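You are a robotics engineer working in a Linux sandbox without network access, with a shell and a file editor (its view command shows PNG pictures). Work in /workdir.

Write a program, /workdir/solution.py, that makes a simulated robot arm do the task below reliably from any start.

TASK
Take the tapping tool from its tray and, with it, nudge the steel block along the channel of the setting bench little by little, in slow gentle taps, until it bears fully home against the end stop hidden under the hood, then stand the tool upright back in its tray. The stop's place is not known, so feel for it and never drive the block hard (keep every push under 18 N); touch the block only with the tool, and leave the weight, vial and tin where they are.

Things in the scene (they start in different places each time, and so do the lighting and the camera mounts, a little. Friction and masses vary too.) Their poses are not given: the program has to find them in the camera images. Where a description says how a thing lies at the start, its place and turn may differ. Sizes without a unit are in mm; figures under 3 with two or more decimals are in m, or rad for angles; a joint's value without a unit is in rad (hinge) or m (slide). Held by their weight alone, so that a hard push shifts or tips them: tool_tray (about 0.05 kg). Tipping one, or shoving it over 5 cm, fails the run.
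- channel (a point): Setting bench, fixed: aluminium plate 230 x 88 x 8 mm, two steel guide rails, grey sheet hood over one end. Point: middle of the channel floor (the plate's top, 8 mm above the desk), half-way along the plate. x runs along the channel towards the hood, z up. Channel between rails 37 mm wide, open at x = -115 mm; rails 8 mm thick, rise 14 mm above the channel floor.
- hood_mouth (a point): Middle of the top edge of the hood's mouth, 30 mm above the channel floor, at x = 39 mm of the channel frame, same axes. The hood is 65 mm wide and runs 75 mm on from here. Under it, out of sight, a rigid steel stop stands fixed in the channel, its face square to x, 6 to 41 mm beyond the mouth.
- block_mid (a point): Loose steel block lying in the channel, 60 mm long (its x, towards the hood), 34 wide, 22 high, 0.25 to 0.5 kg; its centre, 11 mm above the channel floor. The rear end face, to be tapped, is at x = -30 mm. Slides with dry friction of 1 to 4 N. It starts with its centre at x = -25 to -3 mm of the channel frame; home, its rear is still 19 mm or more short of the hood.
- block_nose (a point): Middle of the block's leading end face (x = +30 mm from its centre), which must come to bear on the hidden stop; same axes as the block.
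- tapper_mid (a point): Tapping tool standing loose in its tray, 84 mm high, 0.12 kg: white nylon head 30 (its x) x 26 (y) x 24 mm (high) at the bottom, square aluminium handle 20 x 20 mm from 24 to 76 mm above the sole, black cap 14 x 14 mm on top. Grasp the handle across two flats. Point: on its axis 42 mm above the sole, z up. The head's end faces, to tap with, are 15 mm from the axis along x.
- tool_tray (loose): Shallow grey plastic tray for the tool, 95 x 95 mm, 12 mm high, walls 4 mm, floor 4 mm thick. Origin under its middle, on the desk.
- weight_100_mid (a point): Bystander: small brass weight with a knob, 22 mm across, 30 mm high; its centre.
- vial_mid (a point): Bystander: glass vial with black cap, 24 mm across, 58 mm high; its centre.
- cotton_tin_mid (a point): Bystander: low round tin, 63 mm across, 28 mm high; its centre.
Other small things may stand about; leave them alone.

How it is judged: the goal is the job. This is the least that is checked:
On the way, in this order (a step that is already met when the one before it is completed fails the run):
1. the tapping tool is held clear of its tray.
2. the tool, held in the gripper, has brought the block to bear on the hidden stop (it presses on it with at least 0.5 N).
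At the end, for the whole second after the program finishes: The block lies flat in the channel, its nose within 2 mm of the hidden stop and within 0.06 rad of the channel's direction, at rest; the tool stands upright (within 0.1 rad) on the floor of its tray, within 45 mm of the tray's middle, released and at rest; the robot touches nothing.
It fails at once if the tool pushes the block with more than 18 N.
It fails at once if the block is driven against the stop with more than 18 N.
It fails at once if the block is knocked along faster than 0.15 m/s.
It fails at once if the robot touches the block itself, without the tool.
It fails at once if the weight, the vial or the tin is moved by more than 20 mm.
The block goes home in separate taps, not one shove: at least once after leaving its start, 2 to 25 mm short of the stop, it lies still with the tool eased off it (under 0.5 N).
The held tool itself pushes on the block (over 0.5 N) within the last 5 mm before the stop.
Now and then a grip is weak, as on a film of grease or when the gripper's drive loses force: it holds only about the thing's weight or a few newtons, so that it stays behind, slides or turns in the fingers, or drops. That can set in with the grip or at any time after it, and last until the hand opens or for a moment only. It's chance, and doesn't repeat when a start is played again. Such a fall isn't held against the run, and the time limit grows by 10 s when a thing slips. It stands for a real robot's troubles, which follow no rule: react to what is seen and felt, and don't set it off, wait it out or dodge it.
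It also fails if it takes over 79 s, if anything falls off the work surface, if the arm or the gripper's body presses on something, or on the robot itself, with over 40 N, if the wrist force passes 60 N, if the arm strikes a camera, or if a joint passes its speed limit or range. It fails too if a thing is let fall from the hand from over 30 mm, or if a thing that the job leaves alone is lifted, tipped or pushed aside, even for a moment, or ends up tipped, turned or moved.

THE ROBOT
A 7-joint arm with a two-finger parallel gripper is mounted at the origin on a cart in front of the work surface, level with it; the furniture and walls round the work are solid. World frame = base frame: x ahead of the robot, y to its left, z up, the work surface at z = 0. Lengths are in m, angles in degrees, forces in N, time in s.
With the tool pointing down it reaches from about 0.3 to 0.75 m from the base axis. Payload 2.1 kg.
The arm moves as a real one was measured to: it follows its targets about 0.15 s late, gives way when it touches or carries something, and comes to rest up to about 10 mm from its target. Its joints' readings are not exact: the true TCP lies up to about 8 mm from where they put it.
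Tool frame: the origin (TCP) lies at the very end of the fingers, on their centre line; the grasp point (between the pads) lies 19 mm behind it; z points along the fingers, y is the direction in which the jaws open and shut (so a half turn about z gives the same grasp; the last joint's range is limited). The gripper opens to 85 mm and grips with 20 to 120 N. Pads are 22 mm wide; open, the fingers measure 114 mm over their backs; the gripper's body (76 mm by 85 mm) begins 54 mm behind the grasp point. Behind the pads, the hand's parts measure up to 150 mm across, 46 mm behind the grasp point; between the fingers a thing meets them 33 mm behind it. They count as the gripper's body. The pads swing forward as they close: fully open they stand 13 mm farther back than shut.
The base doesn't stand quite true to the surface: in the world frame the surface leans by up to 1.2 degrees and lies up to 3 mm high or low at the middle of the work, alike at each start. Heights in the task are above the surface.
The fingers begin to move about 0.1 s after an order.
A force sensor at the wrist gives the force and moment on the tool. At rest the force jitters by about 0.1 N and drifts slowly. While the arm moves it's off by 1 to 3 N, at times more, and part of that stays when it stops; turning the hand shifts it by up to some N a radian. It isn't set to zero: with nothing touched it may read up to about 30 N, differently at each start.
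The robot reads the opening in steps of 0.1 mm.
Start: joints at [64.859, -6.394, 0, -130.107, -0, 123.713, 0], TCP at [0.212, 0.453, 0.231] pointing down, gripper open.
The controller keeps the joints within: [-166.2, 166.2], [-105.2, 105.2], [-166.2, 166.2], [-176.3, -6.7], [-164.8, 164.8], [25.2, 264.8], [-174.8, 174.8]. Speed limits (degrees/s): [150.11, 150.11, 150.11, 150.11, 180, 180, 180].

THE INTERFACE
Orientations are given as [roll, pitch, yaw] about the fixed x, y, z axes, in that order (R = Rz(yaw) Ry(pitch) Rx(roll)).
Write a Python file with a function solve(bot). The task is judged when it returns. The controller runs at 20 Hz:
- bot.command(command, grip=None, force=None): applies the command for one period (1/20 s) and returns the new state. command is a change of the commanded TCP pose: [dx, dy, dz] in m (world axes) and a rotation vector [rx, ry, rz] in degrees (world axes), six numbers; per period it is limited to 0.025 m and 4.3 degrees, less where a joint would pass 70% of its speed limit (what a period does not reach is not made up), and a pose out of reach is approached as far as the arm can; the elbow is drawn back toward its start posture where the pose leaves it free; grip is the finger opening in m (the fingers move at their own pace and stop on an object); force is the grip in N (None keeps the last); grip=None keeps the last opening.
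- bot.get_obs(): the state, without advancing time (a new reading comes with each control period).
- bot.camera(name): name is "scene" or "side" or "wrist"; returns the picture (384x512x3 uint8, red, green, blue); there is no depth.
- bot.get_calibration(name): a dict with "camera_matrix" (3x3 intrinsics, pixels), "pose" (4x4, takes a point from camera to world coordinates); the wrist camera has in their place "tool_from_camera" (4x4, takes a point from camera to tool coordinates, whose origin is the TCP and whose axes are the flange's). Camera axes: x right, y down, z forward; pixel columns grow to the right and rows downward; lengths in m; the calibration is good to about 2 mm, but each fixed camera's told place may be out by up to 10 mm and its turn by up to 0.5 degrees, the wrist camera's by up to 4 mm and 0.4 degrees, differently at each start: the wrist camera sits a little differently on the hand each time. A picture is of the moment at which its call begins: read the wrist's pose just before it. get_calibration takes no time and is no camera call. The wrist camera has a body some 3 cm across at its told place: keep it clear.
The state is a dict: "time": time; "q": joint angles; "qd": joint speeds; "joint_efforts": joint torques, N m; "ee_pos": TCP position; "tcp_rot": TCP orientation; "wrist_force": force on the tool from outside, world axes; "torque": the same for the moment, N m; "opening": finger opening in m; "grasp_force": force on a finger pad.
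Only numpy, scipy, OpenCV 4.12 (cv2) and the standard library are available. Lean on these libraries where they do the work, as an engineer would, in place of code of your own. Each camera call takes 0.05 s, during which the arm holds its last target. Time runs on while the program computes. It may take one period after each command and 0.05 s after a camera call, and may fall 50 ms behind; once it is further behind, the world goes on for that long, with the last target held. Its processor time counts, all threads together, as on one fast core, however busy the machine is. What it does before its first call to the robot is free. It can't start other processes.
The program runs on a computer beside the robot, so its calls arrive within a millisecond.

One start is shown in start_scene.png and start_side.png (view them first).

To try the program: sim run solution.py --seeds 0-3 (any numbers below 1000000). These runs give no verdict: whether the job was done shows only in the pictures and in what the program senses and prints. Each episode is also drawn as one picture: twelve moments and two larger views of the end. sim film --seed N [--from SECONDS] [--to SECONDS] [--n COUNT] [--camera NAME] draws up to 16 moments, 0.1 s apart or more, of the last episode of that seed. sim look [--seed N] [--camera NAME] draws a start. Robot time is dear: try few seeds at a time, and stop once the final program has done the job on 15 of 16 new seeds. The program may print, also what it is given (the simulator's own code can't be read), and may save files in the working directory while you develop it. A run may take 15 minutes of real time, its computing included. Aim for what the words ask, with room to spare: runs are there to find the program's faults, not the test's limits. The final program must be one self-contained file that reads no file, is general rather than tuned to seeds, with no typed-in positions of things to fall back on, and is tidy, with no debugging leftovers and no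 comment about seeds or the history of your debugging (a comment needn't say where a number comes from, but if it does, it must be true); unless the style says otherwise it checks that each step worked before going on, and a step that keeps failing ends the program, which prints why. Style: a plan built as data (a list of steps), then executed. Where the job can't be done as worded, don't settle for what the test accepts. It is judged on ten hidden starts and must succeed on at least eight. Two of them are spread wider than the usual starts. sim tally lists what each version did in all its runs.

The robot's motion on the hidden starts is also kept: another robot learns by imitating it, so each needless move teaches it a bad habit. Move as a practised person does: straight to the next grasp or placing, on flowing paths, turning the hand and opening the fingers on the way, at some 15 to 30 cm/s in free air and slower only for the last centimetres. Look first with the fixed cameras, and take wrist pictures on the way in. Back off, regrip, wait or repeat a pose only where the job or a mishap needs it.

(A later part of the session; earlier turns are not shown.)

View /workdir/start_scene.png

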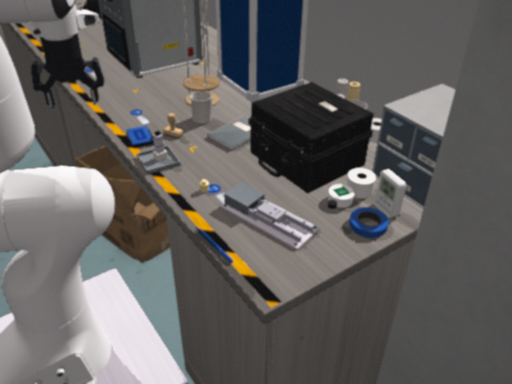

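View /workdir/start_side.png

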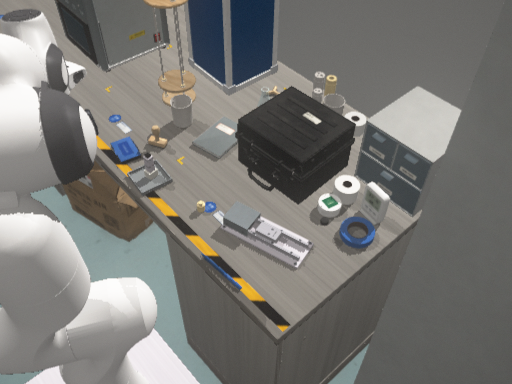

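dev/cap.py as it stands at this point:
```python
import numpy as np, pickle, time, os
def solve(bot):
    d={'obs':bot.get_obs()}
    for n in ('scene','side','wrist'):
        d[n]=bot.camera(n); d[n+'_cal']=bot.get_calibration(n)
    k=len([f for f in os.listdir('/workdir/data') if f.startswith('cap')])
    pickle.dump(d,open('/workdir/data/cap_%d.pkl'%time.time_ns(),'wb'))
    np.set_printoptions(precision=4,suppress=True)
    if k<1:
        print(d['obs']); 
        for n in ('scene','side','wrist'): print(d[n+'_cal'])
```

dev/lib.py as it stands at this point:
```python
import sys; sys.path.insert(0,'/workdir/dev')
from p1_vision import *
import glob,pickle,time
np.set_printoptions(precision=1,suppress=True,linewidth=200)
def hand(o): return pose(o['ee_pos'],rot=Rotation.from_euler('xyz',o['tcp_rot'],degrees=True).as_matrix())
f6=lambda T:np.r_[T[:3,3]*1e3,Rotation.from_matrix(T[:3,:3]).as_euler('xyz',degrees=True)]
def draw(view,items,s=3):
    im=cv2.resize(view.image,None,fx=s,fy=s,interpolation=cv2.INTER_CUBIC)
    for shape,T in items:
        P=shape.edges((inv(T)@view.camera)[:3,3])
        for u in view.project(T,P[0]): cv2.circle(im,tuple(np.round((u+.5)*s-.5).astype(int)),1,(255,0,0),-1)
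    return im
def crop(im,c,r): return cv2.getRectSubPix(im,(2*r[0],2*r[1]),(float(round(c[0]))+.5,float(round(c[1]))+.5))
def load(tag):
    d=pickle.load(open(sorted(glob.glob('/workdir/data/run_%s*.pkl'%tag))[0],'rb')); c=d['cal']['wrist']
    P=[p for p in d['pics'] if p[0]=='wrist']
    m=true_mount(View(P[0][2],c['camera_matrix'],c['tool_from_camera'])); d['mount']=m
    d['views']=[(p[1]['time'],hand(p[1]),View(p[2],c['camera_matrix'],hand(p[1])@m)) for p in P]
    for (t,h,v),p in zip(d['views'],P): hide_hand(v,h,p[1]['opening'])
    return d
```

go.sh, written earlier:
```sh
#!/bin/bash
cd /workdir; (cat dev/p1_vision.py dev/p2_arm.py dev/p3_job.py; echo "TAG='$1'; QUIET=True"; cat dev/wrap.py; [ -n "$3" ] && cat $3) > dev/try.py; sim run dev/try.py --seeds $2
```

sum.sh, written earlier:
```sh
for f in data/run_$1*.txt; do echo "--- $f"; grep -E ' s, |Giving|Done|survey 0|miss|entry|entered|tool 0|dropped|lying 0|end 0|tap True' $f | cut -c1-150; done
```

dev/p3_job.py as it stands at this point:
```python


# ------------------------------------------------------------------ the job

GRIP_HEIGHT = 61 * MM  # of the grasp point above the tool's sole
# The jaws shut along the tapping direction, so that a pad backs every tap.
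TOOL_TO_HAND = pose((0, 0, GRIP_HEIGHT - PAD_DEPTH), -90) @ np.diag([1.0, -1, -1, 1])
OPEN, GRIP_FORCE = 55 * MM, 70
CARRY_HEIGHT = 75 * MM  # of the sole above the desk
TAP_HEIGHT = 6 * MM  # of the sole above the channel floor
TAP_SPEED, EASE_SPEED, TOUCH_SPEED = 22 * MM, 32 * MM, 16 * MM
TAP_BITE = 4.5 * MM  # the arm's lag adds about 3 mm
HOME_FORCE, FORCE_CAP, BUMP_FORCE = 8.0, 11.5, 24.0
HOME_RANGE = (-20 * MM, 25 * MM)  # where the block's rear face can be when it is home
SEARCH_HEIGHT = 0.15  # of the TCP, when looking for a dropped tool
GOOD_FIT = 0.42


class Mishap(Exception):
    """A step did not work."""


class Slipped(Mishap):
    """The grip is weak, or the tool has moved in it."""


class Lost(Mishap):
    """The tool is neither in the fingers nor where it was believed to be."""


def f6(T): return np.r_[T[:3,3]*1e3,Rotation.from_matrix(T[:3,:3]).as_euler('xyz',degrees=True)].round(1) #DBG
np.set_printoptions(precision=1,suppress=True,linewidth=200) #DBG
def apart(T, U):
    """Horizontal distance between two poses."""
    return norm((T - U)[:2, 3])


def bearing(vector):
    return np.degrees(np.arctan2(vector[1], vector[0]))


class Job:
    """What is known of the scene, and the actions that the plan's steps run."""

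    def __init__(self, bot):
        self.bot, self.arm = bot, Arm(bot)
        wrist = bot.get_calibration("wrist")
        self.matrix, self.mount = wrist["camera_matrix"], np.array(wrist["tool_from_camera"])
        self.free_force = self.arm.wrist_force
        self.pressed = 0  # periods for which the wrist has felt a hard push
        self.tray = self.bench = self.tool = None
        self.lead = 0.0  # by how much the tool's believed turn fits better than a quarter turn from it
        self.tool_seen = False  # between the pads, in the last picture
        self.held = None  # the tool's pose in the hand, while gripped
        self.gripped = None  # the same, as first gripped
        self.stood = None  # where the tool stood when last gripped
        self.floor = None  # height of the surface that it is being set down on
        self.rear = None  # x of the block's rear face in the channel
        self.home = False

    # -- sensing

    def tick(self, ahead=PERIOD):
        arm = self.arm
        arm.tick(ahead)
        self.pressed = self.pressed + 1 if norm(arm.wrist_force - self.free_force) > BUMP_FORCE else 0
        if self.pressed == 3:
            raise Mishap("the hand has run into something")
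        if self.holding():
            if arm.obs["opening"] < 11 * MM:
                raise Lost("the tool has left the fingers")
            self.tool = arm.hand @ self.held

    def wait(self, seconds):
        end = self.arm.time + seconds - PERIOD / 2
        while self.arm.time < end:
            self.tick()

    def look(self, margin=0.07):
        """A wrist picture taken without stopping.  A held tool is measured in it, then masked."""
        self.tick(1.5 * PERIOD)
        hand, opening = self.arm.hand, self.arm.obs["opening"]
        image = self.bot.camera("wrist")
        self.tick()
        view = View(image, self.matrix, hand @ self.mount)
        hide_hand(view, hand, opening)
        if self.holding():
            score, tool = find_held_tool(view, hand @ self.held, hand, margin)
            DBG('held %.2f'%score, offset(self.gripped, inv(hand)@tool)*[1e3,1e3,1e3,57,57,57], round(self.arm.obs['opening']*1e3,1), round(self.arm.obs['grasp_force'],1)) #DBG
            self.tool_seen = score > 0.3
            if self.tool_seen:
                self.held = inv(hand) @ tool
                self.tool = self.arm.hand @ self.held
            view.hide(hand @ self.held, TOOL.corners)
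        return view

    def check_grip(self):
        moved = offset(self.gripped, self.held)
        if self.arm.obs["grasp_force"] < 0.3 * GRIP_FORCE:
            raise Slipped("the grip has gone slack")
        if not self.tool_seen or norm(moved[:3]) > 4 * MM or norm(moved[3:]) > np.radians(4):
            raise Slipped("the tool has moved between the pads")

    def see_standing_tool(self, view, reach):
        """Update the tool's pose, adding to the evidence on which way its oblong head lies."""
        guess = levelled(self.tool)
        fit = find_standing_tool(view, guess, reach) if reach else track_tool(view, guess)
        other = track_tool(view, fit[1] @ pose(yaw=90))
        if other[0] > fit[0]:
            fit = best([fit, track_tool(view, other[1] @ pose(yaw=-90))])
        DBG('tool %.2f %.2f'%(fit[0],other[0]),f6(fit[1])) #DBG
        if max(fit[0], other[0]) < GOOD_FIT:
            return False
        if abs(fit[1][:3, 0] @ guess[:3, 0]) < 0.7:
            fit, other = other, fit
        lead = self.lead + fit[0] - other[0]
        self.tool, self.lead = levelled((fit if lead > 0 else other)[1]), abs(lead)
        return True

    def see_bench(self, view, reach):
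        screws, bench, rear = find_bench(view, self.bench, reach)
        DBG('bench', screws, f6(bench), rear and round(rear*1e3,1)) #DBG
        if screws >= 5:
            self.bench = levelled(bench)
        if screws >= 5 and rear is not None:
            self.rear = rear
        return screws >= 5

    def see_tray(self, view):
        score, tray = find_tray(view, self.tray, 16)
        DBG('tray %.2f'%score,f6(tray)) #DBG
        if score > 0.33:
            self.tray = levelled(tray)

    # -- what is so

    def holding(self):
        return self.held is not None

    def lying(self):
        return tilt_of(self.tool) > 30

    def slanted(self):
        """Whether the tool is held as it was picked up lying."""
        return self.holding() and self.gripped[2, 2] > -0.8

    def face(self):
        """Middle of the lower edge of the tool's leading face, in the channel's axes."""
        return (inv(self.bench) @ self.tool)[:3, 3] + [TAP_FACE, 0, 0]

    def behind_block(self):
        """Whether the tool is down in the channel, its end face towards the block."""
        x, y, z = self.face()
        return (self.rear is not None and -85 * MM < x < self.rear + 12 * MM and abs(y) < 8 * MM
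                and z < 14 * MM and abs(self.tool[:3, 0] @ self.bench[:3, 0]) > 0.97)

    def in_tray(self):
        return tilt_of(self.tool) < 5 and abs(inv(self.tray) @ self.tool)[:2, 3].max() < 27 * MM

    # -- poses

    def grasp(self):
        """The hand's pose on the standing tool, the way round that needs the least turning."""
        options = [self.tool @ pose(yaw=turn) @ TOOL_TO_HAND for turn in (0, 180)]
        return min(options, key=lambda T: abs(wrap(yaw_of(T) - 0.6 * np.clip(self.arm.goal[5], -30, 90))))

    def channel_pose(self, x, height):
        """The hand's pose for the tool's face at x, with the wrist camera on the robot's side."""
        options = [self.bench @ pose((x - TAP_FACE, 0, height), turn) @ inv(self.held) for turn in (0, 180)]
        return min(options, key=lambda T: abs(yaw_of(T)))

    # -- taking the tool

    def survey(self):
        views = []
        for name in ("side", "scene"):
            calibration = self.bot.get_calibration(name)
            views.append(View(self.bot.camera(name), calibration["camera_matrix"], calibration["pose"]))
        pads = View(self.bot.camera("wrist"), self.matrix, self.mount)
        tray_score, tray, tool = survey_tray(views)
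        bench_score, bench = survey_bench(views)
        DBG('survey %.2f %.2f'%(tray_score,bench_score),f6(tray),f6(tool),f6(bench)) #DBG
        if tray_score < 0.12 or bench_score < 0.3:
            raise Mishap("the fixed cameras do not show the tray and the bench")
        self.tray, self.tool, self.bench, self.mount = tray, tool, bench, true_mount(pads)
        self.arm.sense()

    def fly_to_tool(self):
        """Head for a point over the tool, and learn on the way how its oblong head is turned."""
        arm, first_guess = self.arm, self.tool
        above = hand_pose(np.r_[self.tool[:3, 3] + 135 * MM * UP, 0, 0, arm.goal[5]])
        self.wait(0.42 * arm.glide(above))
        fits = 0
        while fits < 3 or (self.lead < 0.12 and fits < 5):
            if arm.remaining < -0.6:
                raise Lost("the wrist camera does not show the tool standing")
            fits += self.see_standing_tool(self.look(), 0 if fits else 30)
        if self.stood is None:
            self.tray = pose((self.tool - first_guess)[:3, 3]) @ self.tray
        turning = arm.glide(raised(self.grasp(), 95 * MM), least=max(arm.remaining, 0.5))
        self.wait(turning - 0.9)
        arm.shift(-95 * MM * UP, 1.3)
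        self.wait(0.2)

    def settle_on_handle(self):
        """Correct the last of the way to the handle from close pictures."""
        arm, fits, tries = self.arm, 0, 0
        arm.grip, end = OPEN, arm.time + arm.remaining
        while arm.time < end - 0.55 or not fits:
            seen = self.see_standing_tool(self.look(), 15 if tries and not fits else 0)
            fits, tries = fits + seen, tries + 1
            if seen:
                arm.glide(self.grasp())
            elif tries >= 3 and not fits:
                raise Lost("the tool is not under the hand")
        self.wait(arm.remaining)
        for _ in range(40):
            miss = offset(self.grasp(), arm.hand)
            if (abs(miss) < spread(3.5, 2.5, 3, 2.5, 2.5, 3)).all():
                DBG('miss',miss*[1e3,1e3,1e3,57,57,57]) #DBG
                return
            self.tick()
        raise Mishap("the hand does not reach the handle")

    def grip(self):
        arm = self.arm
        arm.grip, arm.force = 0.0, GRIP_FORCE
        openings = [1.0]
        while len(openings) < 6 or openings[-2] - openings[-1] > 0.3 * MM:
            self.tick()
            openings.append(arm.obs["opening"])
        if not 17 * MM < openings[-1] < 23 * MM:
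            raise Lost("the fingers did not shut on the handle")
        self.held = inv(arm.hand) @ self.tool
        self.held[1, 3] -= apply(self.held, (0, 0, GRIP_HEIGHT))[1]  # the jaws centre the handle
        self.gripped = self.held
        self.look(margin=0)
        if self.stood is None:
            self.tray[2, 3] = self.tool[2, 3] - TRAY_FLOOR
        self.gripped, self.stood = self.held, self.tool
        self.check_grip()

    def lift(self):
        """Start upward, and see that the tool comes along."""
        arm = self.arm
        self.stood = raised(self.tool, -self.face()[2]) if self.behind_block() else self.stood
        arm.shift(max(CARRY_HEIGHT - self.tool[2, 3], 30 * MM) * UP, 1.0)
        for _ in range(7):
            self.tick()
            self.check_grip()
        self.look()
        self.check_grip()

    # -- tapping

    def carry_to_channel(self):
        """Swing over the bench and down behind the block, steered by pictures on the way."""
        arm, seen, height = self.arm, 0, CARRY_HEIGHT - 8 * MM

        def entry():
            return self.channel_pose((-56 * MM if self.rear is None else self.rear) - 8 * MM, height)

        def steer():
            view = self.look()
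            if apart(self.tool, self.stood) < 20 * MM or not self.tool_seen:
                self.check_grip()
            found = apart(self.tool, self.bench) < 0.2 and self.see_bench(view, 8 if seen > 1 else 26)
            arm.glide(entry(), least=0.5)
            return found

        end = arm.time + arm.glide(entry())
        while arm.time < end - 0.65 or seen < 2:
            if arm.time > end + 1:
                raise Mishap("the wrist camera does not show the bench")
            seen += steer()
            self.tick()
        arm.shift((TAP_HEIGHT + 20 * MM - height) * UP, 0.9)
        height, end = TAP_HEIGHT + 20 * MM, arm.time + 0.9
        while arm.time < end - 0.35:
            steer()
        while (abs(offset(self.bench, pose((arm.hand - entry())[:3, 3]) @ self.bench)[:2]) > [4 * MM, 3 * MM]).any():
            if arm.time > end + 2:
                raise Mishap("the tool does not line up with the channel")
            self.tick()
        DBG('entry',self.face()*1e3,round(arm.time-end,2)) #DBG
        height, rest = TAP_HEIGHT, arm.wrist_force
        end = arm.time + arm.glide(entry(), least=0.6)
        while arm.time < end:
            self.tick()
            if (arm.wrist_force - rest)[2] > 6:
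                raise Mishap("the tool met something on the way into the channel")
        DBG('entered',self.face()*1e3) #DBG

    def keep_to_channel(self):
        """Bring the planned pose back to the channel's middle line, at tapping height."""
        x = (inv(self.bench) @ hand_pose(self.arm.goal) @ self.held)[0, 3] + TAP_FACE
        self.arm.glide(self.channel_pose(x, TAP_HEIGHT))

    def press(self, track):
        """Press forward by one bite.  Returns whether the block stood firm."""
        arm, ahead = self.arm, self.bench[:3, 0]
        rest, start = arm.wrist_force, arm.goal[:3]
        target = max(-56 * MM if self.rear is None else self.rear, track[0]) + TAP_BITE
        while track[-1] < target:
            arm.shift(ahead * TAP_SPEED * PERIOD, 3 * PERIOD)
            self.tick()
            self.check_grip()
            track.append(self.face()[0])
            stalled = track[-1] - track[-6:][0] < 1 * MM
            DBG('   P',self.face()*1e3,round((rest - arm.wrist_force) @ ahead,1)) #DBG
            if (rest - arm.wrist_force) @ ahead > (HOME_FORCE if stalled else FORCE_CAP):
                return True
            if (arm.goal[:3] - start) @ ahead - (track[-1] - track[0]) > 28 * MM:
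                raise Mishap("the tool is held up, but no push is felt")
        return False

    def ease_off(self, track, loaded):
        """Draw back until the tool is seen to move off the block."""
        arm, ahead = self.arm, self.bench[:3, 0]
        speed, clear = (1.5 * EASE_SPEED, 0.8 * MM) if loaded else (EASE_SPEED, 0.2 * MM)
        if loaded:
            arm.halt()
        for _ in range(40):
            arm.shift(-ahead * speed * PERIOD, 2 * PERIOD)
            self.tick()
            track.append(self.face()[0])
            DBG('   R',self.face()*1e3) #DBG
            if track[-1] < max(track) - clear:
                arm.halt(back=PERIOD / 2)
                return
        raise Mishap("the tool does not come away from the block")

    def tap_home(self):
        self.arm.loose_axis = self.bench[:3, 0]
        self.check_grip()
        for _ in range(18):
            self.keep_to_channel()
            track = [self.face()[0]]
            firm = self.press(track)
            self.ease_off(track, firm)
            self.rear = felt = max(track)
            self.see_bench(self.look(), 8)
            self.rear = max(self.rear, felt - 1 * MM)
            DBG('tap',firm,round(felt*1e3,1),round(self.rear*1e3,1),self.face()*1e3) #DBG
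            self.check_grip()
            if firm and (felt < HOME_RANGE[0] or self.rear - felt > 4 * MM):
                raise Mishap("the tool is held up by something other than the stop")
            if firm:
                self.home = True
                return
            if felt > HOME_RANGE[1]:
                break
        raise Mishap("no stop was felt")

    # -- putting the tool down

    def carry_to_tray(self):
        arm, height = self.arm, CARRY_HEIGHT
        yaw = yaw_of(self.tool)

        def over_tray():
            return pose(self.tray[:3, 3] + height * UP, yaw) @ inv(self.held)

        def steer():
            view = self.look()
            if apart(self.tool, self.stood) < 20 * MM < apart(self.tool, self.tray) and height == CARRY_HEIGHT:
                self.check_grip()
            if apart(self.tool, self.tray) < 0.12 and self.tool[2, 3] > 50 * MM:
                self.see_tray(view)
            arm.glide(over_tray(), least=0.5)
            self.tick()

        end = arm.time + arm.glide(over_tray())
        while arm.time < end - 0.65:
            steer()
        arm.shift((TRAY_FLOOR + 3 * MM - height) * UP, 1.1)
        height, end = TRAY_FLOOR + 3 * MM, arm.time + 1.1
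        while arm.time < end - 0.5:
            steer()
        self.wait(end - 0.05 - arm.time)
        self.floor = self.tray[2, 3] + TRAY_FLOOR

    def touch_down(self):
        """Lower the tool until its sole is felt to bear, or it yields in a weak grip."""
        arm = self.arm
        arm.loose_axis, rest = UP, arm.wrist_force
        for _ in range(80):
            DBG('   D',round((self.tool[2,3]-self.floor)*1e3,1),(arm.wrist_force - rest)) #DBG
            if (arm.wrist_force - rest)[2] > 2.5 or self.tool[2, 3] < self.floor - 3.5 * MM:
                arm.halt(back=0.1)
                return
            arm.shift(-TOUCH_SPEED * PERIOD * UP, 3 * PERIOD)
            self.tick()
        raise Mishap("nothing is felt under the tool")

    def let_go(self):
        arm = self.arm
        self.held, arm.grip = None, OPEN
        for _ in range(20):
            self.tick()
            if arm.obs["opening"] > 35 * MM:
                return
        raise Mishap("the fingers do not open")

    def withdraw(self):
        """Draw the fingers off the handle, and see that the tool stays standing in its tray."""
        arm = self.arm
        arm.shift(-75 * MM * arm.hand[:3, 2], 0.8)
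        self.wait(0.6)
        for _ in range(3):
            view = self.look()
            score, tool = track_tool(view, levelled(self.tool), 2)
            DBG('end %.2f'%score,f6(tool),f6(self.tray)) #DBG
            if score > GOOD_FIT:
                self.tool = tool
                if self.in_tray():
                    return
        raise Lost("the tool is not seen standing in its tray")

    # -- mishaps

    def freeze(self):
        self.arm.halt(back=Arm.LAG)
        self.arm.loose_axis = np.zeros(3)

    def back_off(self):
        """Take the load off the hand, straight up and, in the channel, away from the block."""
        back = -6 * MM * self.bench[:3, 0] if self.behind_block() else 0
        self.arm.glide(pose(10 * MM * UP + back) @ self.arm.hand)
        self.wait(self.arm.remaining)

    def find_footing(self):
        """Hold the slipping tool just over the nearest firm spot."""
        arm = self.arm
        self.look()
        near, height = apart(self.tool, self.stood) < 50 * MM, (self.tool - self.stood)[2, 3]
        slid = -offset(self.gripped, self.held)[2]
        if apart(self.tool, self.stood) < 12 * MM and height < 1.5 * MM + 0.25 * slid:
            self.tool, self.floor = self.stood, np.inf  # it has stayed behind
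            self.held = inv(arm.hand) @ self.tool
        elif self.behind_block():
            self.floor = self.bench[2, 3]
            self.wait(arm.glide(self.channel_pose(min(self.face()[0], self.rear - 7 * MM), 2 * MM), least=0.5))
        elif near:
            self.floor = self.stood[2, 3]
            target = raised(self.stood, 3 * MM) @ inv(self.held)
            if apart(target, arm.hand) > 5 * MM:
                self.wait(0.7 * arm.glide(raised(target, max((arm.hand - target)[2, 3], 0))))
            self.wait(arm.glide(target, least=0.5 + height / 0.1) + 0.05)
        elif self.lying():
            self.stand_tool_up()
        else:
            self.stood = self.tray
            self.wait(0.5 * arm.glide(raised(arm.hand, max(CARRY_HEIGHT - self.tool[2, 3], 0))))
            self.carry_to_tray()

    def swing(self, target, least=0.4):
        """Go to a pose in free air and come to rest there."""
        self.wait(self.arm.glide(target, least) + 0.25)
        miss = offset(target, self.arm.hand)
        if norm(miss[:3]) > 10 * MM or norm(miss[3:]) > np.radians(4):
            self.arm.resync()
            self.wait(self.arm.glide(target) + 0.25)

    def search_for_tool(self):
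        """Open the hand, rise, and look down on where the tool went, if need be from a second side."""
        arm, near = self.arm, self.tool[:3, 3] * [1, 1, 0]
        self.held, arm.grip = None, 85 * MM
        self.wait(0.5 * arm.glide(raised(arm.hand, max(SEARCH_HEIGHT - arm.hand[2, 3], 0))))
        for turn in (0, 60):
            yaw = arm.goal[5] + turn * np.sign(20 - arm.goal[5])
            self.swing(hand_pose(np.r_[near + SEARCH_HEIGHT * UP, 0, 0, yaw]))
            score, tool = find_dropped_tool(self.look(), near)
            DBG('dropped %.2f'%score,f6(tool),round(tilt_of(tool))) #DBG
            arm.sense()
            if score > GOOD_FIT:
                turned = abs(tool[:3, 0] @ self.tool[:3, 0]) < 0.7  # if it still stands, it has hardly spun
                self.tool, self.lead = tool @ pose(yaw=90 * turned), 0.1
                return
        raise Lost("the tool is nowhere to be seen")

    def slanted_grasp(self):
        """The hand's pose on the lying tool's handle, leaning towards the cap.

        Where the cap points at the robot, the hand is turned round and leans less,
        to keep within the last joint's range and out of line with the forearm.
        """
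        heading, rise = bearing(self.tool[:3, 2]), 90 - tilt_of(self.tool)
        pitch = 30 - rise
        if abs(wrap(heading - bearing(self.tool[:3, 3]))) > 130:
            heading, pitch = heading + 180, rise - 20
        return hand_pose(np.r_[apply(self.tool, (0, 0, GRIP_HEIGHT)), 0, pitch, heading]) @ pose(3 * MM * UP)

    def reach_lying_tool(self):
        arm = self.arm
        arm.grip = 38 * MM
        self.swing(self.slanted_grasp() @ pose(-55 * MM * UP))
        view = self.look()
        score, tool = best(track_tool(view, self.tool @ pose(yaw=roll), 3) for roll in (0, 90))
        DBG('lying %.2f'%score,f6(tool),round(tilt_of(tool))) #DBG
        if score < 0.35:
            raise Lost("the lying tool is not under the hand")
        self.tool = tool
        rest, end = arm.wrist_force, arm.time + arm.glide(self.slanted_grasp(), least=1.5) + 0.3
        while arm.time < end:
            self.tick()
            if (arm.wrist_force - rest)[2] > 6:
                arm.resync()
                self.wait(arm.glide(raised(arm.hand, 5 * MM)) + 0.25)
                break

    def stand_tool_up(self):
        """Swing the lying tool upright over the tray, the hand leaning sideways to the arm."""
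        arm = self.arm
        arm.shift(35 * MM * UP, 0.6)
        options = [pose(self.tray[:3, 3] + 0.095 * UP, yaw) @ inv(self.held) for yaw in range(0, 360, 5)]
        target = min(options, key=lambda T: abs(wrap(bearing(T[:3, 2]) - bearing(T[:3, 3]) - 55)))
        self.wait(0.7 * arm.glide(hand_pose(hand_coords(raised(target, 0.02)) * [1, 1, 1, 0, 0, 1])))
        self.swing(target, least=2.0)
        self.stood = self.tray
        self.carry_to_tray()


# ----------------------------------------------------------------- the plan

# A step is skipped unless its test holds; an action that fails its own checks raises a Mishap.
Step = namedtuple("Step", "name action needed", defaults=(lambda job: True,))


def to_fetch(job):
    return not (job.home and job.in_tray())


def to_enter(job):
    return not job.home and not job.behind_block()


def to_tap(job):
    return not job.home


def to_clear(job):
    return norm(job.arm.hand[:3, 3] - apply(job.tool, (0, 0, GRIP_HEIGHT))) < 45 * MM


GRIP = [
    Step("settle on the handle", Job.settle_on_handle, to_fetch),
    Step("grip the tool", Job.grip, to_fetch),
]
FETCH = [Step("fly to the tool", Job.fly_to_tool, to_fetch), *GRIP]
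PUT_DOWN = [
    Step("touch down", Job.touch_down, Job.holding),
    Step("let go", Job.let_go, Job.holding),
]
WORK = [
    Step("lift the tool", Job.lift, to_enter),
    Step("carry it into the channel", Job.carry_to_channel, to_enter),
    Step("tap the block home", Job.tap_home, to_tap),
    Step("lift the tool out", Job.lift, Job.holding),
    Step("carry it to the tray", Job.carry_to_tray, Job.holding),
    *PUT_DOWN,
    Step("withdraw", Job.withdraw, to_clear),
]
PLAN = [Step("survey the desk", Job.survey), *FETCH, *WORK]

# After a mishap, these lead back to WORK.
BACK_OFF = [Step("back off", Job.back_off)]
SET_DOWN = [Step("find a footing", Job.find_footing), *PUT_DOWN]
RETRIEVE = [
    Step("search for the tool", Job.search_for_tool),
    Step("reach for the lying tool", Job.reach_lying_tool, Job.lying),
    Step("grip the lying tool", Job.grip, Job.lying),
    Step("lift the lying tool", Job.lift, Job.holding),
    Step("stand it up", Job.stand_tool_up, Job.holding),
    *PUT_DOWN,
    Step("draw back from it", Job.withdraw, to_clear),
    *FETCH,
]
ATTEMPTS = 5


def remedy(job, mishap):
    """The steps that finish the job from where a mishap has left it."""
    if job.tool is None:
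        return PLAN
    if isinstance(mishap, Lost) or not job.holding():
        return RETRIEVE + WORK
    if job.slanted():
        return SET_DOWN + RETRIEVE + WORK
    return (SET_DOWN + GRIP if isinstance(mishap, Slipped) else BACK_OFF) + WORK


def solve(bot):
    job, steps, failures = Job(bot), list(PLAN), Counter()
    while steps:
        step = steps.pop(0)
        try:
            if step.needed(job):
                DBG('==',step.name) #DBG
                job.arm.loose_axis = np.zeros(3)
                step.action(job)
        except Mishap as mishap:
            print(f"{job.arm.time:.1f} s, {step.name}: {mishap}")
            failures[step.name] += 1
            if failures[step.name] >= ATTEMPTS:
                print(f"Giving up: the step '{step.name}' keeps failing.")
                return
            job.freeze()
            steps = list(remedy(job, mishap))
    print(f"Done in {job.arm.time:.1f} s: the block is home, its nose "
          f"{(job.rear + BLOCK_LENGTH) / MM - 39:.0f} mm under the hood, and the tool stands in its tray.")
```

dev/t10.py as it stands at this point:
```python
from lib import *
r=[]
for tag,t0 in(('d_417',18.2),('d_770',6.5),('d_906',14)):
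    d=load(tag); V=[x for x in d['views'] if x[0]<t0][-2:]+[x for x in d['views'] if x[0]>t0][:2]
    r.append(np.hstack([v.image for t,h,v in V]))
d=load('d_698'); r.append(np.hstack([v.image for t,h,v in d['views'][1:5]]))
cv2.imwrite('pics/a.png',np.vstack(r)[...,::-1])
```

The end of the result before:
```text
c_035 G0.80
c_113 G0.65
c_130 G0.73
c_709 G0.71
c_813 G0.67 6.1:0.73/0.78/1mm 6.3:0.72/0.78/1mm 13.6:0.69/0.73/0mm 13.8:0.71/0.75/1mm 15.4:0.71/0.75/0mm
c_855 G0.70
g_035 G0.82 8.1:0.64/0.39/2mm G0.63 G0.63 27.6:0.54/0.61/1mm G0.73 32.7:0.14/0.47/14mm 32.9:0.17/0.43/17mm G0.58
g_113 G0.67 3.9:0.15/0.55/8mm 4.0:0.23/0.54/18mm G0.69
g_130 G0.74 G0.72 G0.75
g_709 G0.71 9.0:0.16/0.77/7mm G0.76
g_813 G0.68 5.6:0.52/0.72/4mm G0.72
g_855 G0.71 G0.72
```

```bash
cd /workdir; python3 - <<'E'
s=open('dev/p3_job.py').read()
s=s.replace("margin=0.07","margin=0.09")
s=s.replace('''        if self.stood is None:
            self.tray = pose((self.tool - first_guess)[:3, 3]) @ self.tray
''','''        if self.stood is None:  # the fixed cameras err alike for the tray, and partly so for the bench
            error = (self.tool - first_guess)[:3, 3]
            self.tray, self.bench = pose(error) @ self.tray, pose(error / 2) @ self.bench
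''')
open('dev/p3_job.py','w').write(s)
E
dev/go.sh h 1,6,7,8 dev/inj_weak.py | grep -v drawn; bash dev/sum.sh h; mkdir -p data/old; mv data/cap_* data/old; sim run dev/cap.py --seeds 100-123 >/dev/null
cat > dev/t14.py <<'E'
from lib import *
r=[]
for f in sorted(glob.glob('data/cap*')):
    d=pickle.load(open(f,'rb')); vs=[View(d[n],d[n+'_cal']['camera_matrix'],d[n+'_cal']['pose']) for n in('side','scene')]
    a=survey_tray(vs); b=survey_bench(vs)
    c=d['wrist_cal']; v=View(d['wrist'],c['camera_matrix'],c['tool_from_camera']); m=true_mount(v)
    print('%.2f'%a[0],f6(a[1])[[0,1,5]],f6(a[2])[:2],'%.2f'%b[0],f6(b[1])[[0,1,5]],(m-v.camera)[:3,3]*1e3)
    r.append(draw(vs[0],[(TRAY,a[1]),(BENCH,b[1])],2)[240:580,220:720])
cv2.imwrite('pics/a.png',np.vstack([np.hstack(r[i:i+4]) for i in range(0,24,4)])[...,::-1])
E
python3 dev/t14.py
```

View /workdir/pics/a.png

```text
seed 1: ran (22.8 s, 0.15 s of it while the program computed)
  peaks (forces smoothed over 0.04 s; joint_speed as a share of its limit): {'wrist_N': 8.58, 'joint_speed': 0.34}
  printed:
    /workdir/data/run_h_113 [21.45] Done in 21.4 s: the block is home, its nose 17 mm under the hood, and the tool stands in its tray.
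seed 6: ran (26.83 s, 0.13 s of it while the program computed)
  peaks (forces smoothed over 0.04 s; joint_speed as a share of its limit): {'wrist_N': 8.95, 'joint_speed': 0.43}
  printed:
    /workdir/data/run_h_855 [25.53] Done in 25.5 s: the block is home, its nose 41 mm under the hood, and the tool stands in its tray.
seed 7: ran (21.62 s, 0.12 s of it while the program computed)
  peaks (forces smoothed over 0.04 s; joint_speed as a share of its limit): {'wrist_N': 9.14, 'joint_speed': 0.4}
  printed:
    /workdir/data/run_h_035 [20.32] Done in 20.3 s: the block is home, its nose 17 mm under the hood, and the tool stands in its tray.
seed 8: ran (27.52 s, 0.12 s of it while the program computed)
  peaks (forces smoothed over 0.04 s; joint_speed as a share of its limit): {'wrist_N': 9.59, 'joint_speed': 0.33}
  printed:
    /workdir/data/run_h_130 [26.22] Done in 26.2 s: the block is home, its nose 37 mm under the hood, and the tool stands in its tray.
4 run
--- data/run_h_035.txt
[0.28] survey 0.32 0.52 [436.5 277.5   0.    0.    0.    0. ] [433.5 288.    4.    0.    0.    0. ] [450.2  32.3   8.    0.    0.   78.5]
[2.77] miss [-0.6  1.4 -0.5  0.2 -0.2 -1.5]
[6.28] entry [-47.2   2.2  54.1] -0.3
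[6.88] entered [-45.7   0.2  10.6]
[12.78] tap True -4.1 -4.2 [-10.9  -0.4   6.3]
[13.28] 13.3 s, lift the tool out: the tool has moved between the pads
[15.53] miss [ 0.7  0.2 -1.3 -0.5 -0.3  0.7]
[20.32] end 0.67 [ 451.6  276.8    5.6    0.6    0.7 -101.2] [450.5 278.8   1.1   0.    0.    1.3]
[20.32] Done in 20.3 s: the block is home, its nose 17 mm under the hood, and the tool stands in its tray.
--- data/run_h_113.txt
[0.25] survey 0.31 0.43 [486. 399.   0.   0.   0.   0.] [492.  394.5   4.    0.    0.    0. ] [525.9 197.7   8.    0.   -0.  107.2]
[2.75] miss [ 0.4  1.6  0.1  0.3  0.2 -1.5]
[3.80] 3.8 s, lift the tool: the tool has moved between the pads
[6.15] miss [ 0.8 -0.5 -2.8 -1.   0.5 -0.4]
[9.40] entry [-52.4   2.9  34.2] -0.1
[10.00] entered [-50.4   2.3  10.2]
[17.20] tap True -3.7 -4.3 [-9.6  1.2  4.8]
[21.45] end 0.65 [492.  406.4   7.2   0.8   0.3 -73. ] [492.9 408.8   3.7   0.    0.   -2.1]
[21.45] Done in 21.4 s: the block is home, its nose 17 mm under the hood, and the tool stands in its tray.
--- data/run_h_130.txt
[0.27] survey 0.29 0.50 [463.5 421.5   0.    0.    0.    0. ] [457.5 423.    4.    0.    0.    0. ] [484.  169.5   8.    0.    0.  101.1]
[2.67] miss [ 0.8 -0.6 -0.5  0.3  0.1 -0.3]
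[6.22] entry [-61.    3.1  30.8] -0.05
[6.82] entered [-61.2   1.9  10.7]
[17.82] tap True 16.1 16.1 [12.2 -0.4  6.1]
[18.67] 18.7 s, carry it to the tray: the grip has gone slack
[21.92] miss [ 2.9 -0.1  2.9 -0.1  0.2  0.7]
[26.22] end 0.66 [469.6 437.3   8.3   0.8   0.6 -77.3] [468.2 437.    4.4   0.    0.   -3.4]
[26.22] Done in 26.2 s: the block is home, its nose 37 mm under the hood, and the tool stands in its tray.
--- data/run_h_855.txt
[0.28] survey 0.33 0.54 [450.  316.5   0.    0.    0.    7.5] [465.  316.5   4.    0.    0.    0. ] [536.5 105.1   8.    0.   -0.   84.6]
[3.23] miss [ 0.3  0.1 -1.  -0.5  0.1  0.1]
[4.68] 4.7 s, carry it into the channel: the grip has gone slack
[7.98] miss [ 3.2 -2.1  2.4  0.2  0.3 -0.1]
[11.03] entry [-48.1   2.3  49.2] -0.3
[11.63] entered [-48.9  -0.3  10.1]
[21.63] tap True 20.3 20.3 [15.4  0.5  5.1]
[25.53] end 0.68 [452.9 309.3   5.3  -0.5  -0.6  84.3] [452.  310.8   2.7   0.    0.    9.2]
[25.53] Done in 25.5 s: the block is home, its nose 41 mm under the hood, and the tool stands in its tray.
0.31 [484.5 288.   15. ] [492. 303.] 0.50 [524.9  28.   81.4] [ 1.5 -0.3 -1.8]
0.24 [399.  337.5  75. ] [393. 327.] 0.49 [462.5  72.  104.1] [-1.5  2.1  1.5]
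0.35 [468.  301.5   0. ] [469.5 295.5] 0.52 [529.3  13.5  71.3] [-2.3 -0.1  1.9]
0.33 [460.5 408.    0. ] [469.5 402. ] 0.48 [450.5 122.4 106.1] [-1.5  0.8  1.9]
0.27 [387. 351.   0.] [385.5 343.5] 0.52 [467.3  66.1  74.7] [-1.9 -0.7  2.5]
0.34 [439.5 288.   15. ] [447. 288.] 0.43 [486.8  64.9  99.1] [-0.1  1.3  0.2]
0.21 [480.  360.   82.5] [480.  364.5] 0.54 [511.4  68.6  79.7] [0.4 0.8 3.2]
0.28 [430.5 420.    0. ] [433.5 421.5] 0.50 [440.7 131.1  89.9] [0.8 3.8 2.4]
0.26 [507.  283.5  75. ] [516. 291.] 0.54 [554.   41.4  83.4] [-2.6 -0.1 -0.4]
0.30 [426. 411.  15.] [438. 402.] 0.55 [478.2 203.1  82.6] [1.1 3.8 2.2]
0.21 [423.  406.5   7.5] [426. 414.] 0.56 [466.  129.6  89.6] [-2.2  0.3  3.6]
0.22 [541.5 319.5  15. ] [534.  316.5] 0.41 [439.3 165.2  96.2] [-1.3  1.1  2. ]
0.30 [460.5 456.    0. ] [469.5 454.5] 0.54 [463.4  78.6  70.3] [0.6 2.5 2.6]
0.34 [445.5 451.5   7.5] [451.5 457.5] 0.49 [532.6  46.3  94.5] [3.5 0.6 1.7]
0.34 [466.5 444.   15. ] [468.  436.5] 0.46 [466.3  22.3  97.6] [-1.3  0.3 -0.2]
0.31 [435.  333.    7.5] [435.  328.5] 0.48 [550.    7.1 102.4] [ 1.6  0.1 -2.2]
0.30 [453.  460.5  82.5] [448.5 474. ] 0.48 [528.2 129.9 107.6] [ 3.3 -1.9  0.9]
0.14 [741.   48.   22.5] [721.5  24. ] 0.45 [450.4  42.   83.6] [ 1.4  0.4 -1.8]
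0.27 [417.  361.5   0. ] [417. 363.] 0.49 [504.   39.4  78.2] [ 0.7 -1.1  0.3]
0.29 [438.  388.5  75. ] [439.5 379.5] 0.54 [450.5 153.4  90.8] [-3.7  1.1  3.2]
0.31 [445.5 312.   82.5] [436.5 309. ] 0.45 [544.5  67.2  95.9] [ 0.7 -1.7  0.4]
0.24 [411.  456.    7.5] [436.5 453. ] 0.56 [489.7 147.8  92.6] [2.4 2.7 3.2]
0.31 [433.5 355.5   0. ] [430.5 352.5] 0.57 [489.5  56.2  77.7] [-1.1  1.  -0.4]
0.31 [468. 348.   0.] [462. 342.] 0.55 [505.3  20.5 104.3] [-0.6 -0.   2.4]
```

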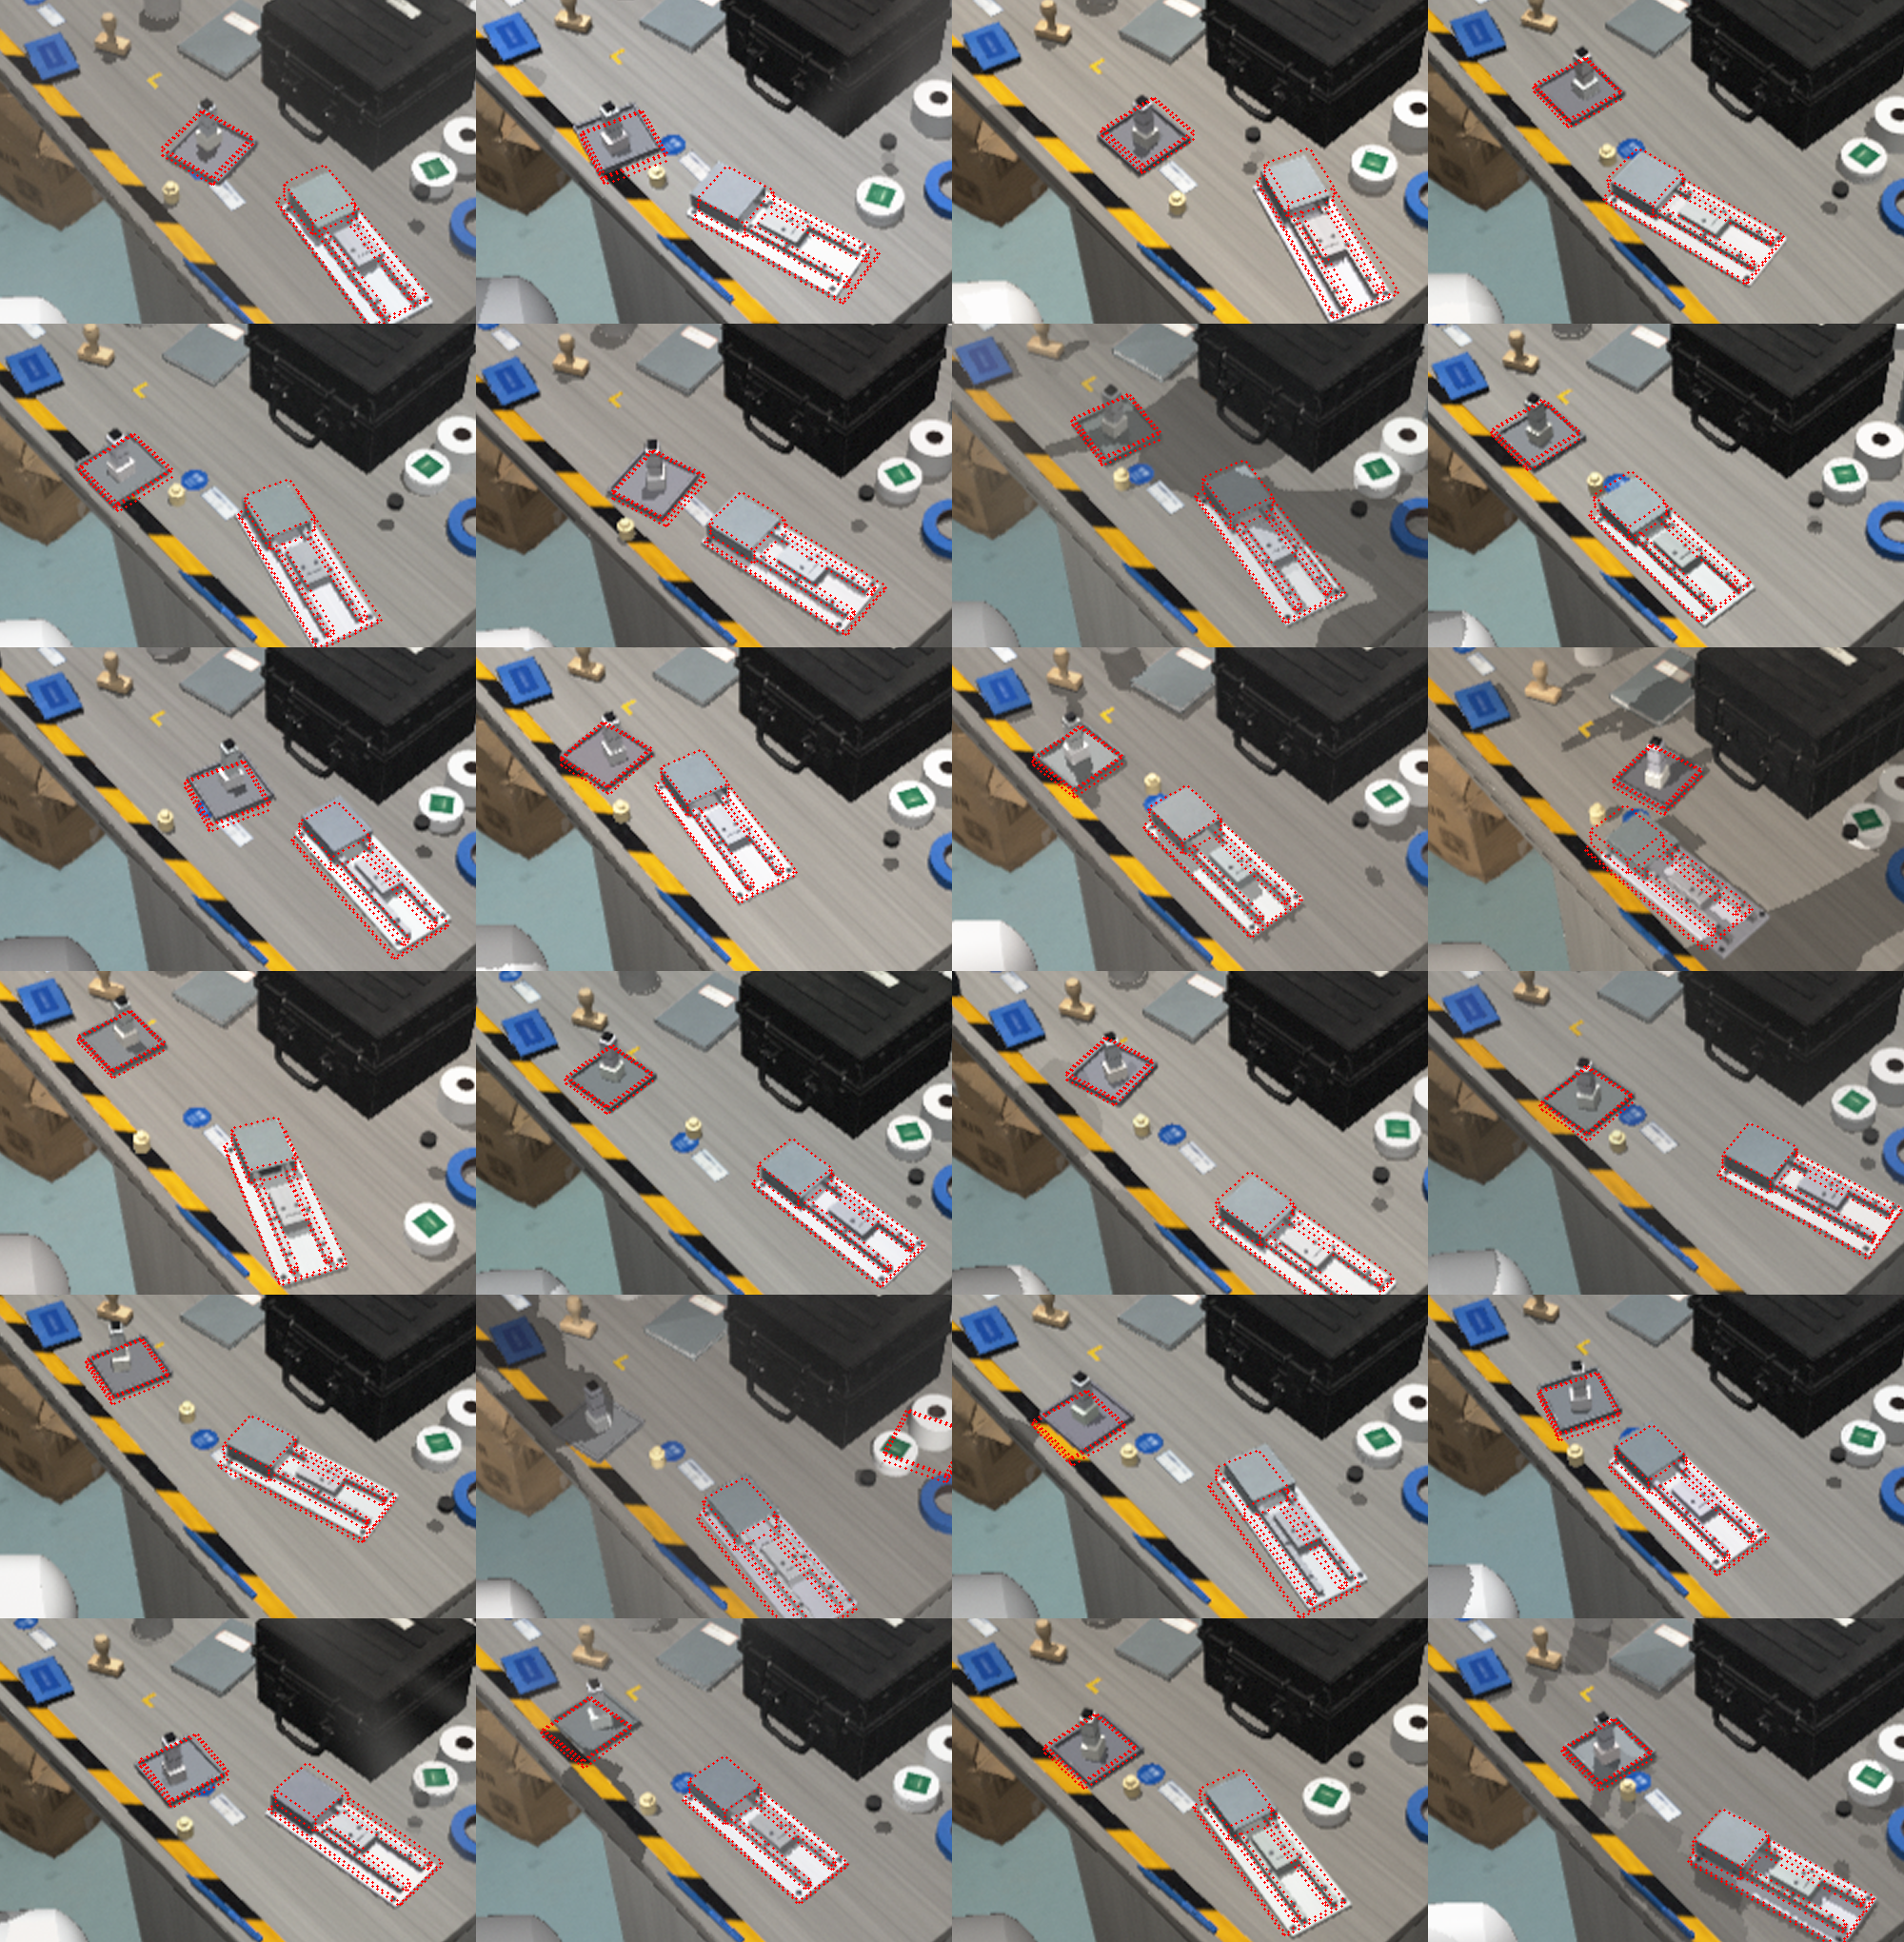

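```bash
cd /workdir; cat > dev/t15.py <<'E'
from lib import *
fs=sorted(glob.glob('data/cap*')); r=[]
for i in (6,11,17):
    d=pickle.load(open(fs[i],'rb')); vs=[View(d[n],d[n+'_cal']['camera_matrix'],d[n+'_cal']['pose']) for n in('side','scene')]
    r.append(np.hstack([cv2.resize(v.image[110:290,110:360],None,fx=3,fy=3,interpolation=cv2.INTER_CUBIC) for v in vs]+[cv2.resize(d['wrist'][:, :356],(500,540))]))
cv2.imwrite('pics/a.png',np.vstack(r)[...,::-1])
E
python3 dev/t15.py
```

View /workdir/pics/a.png

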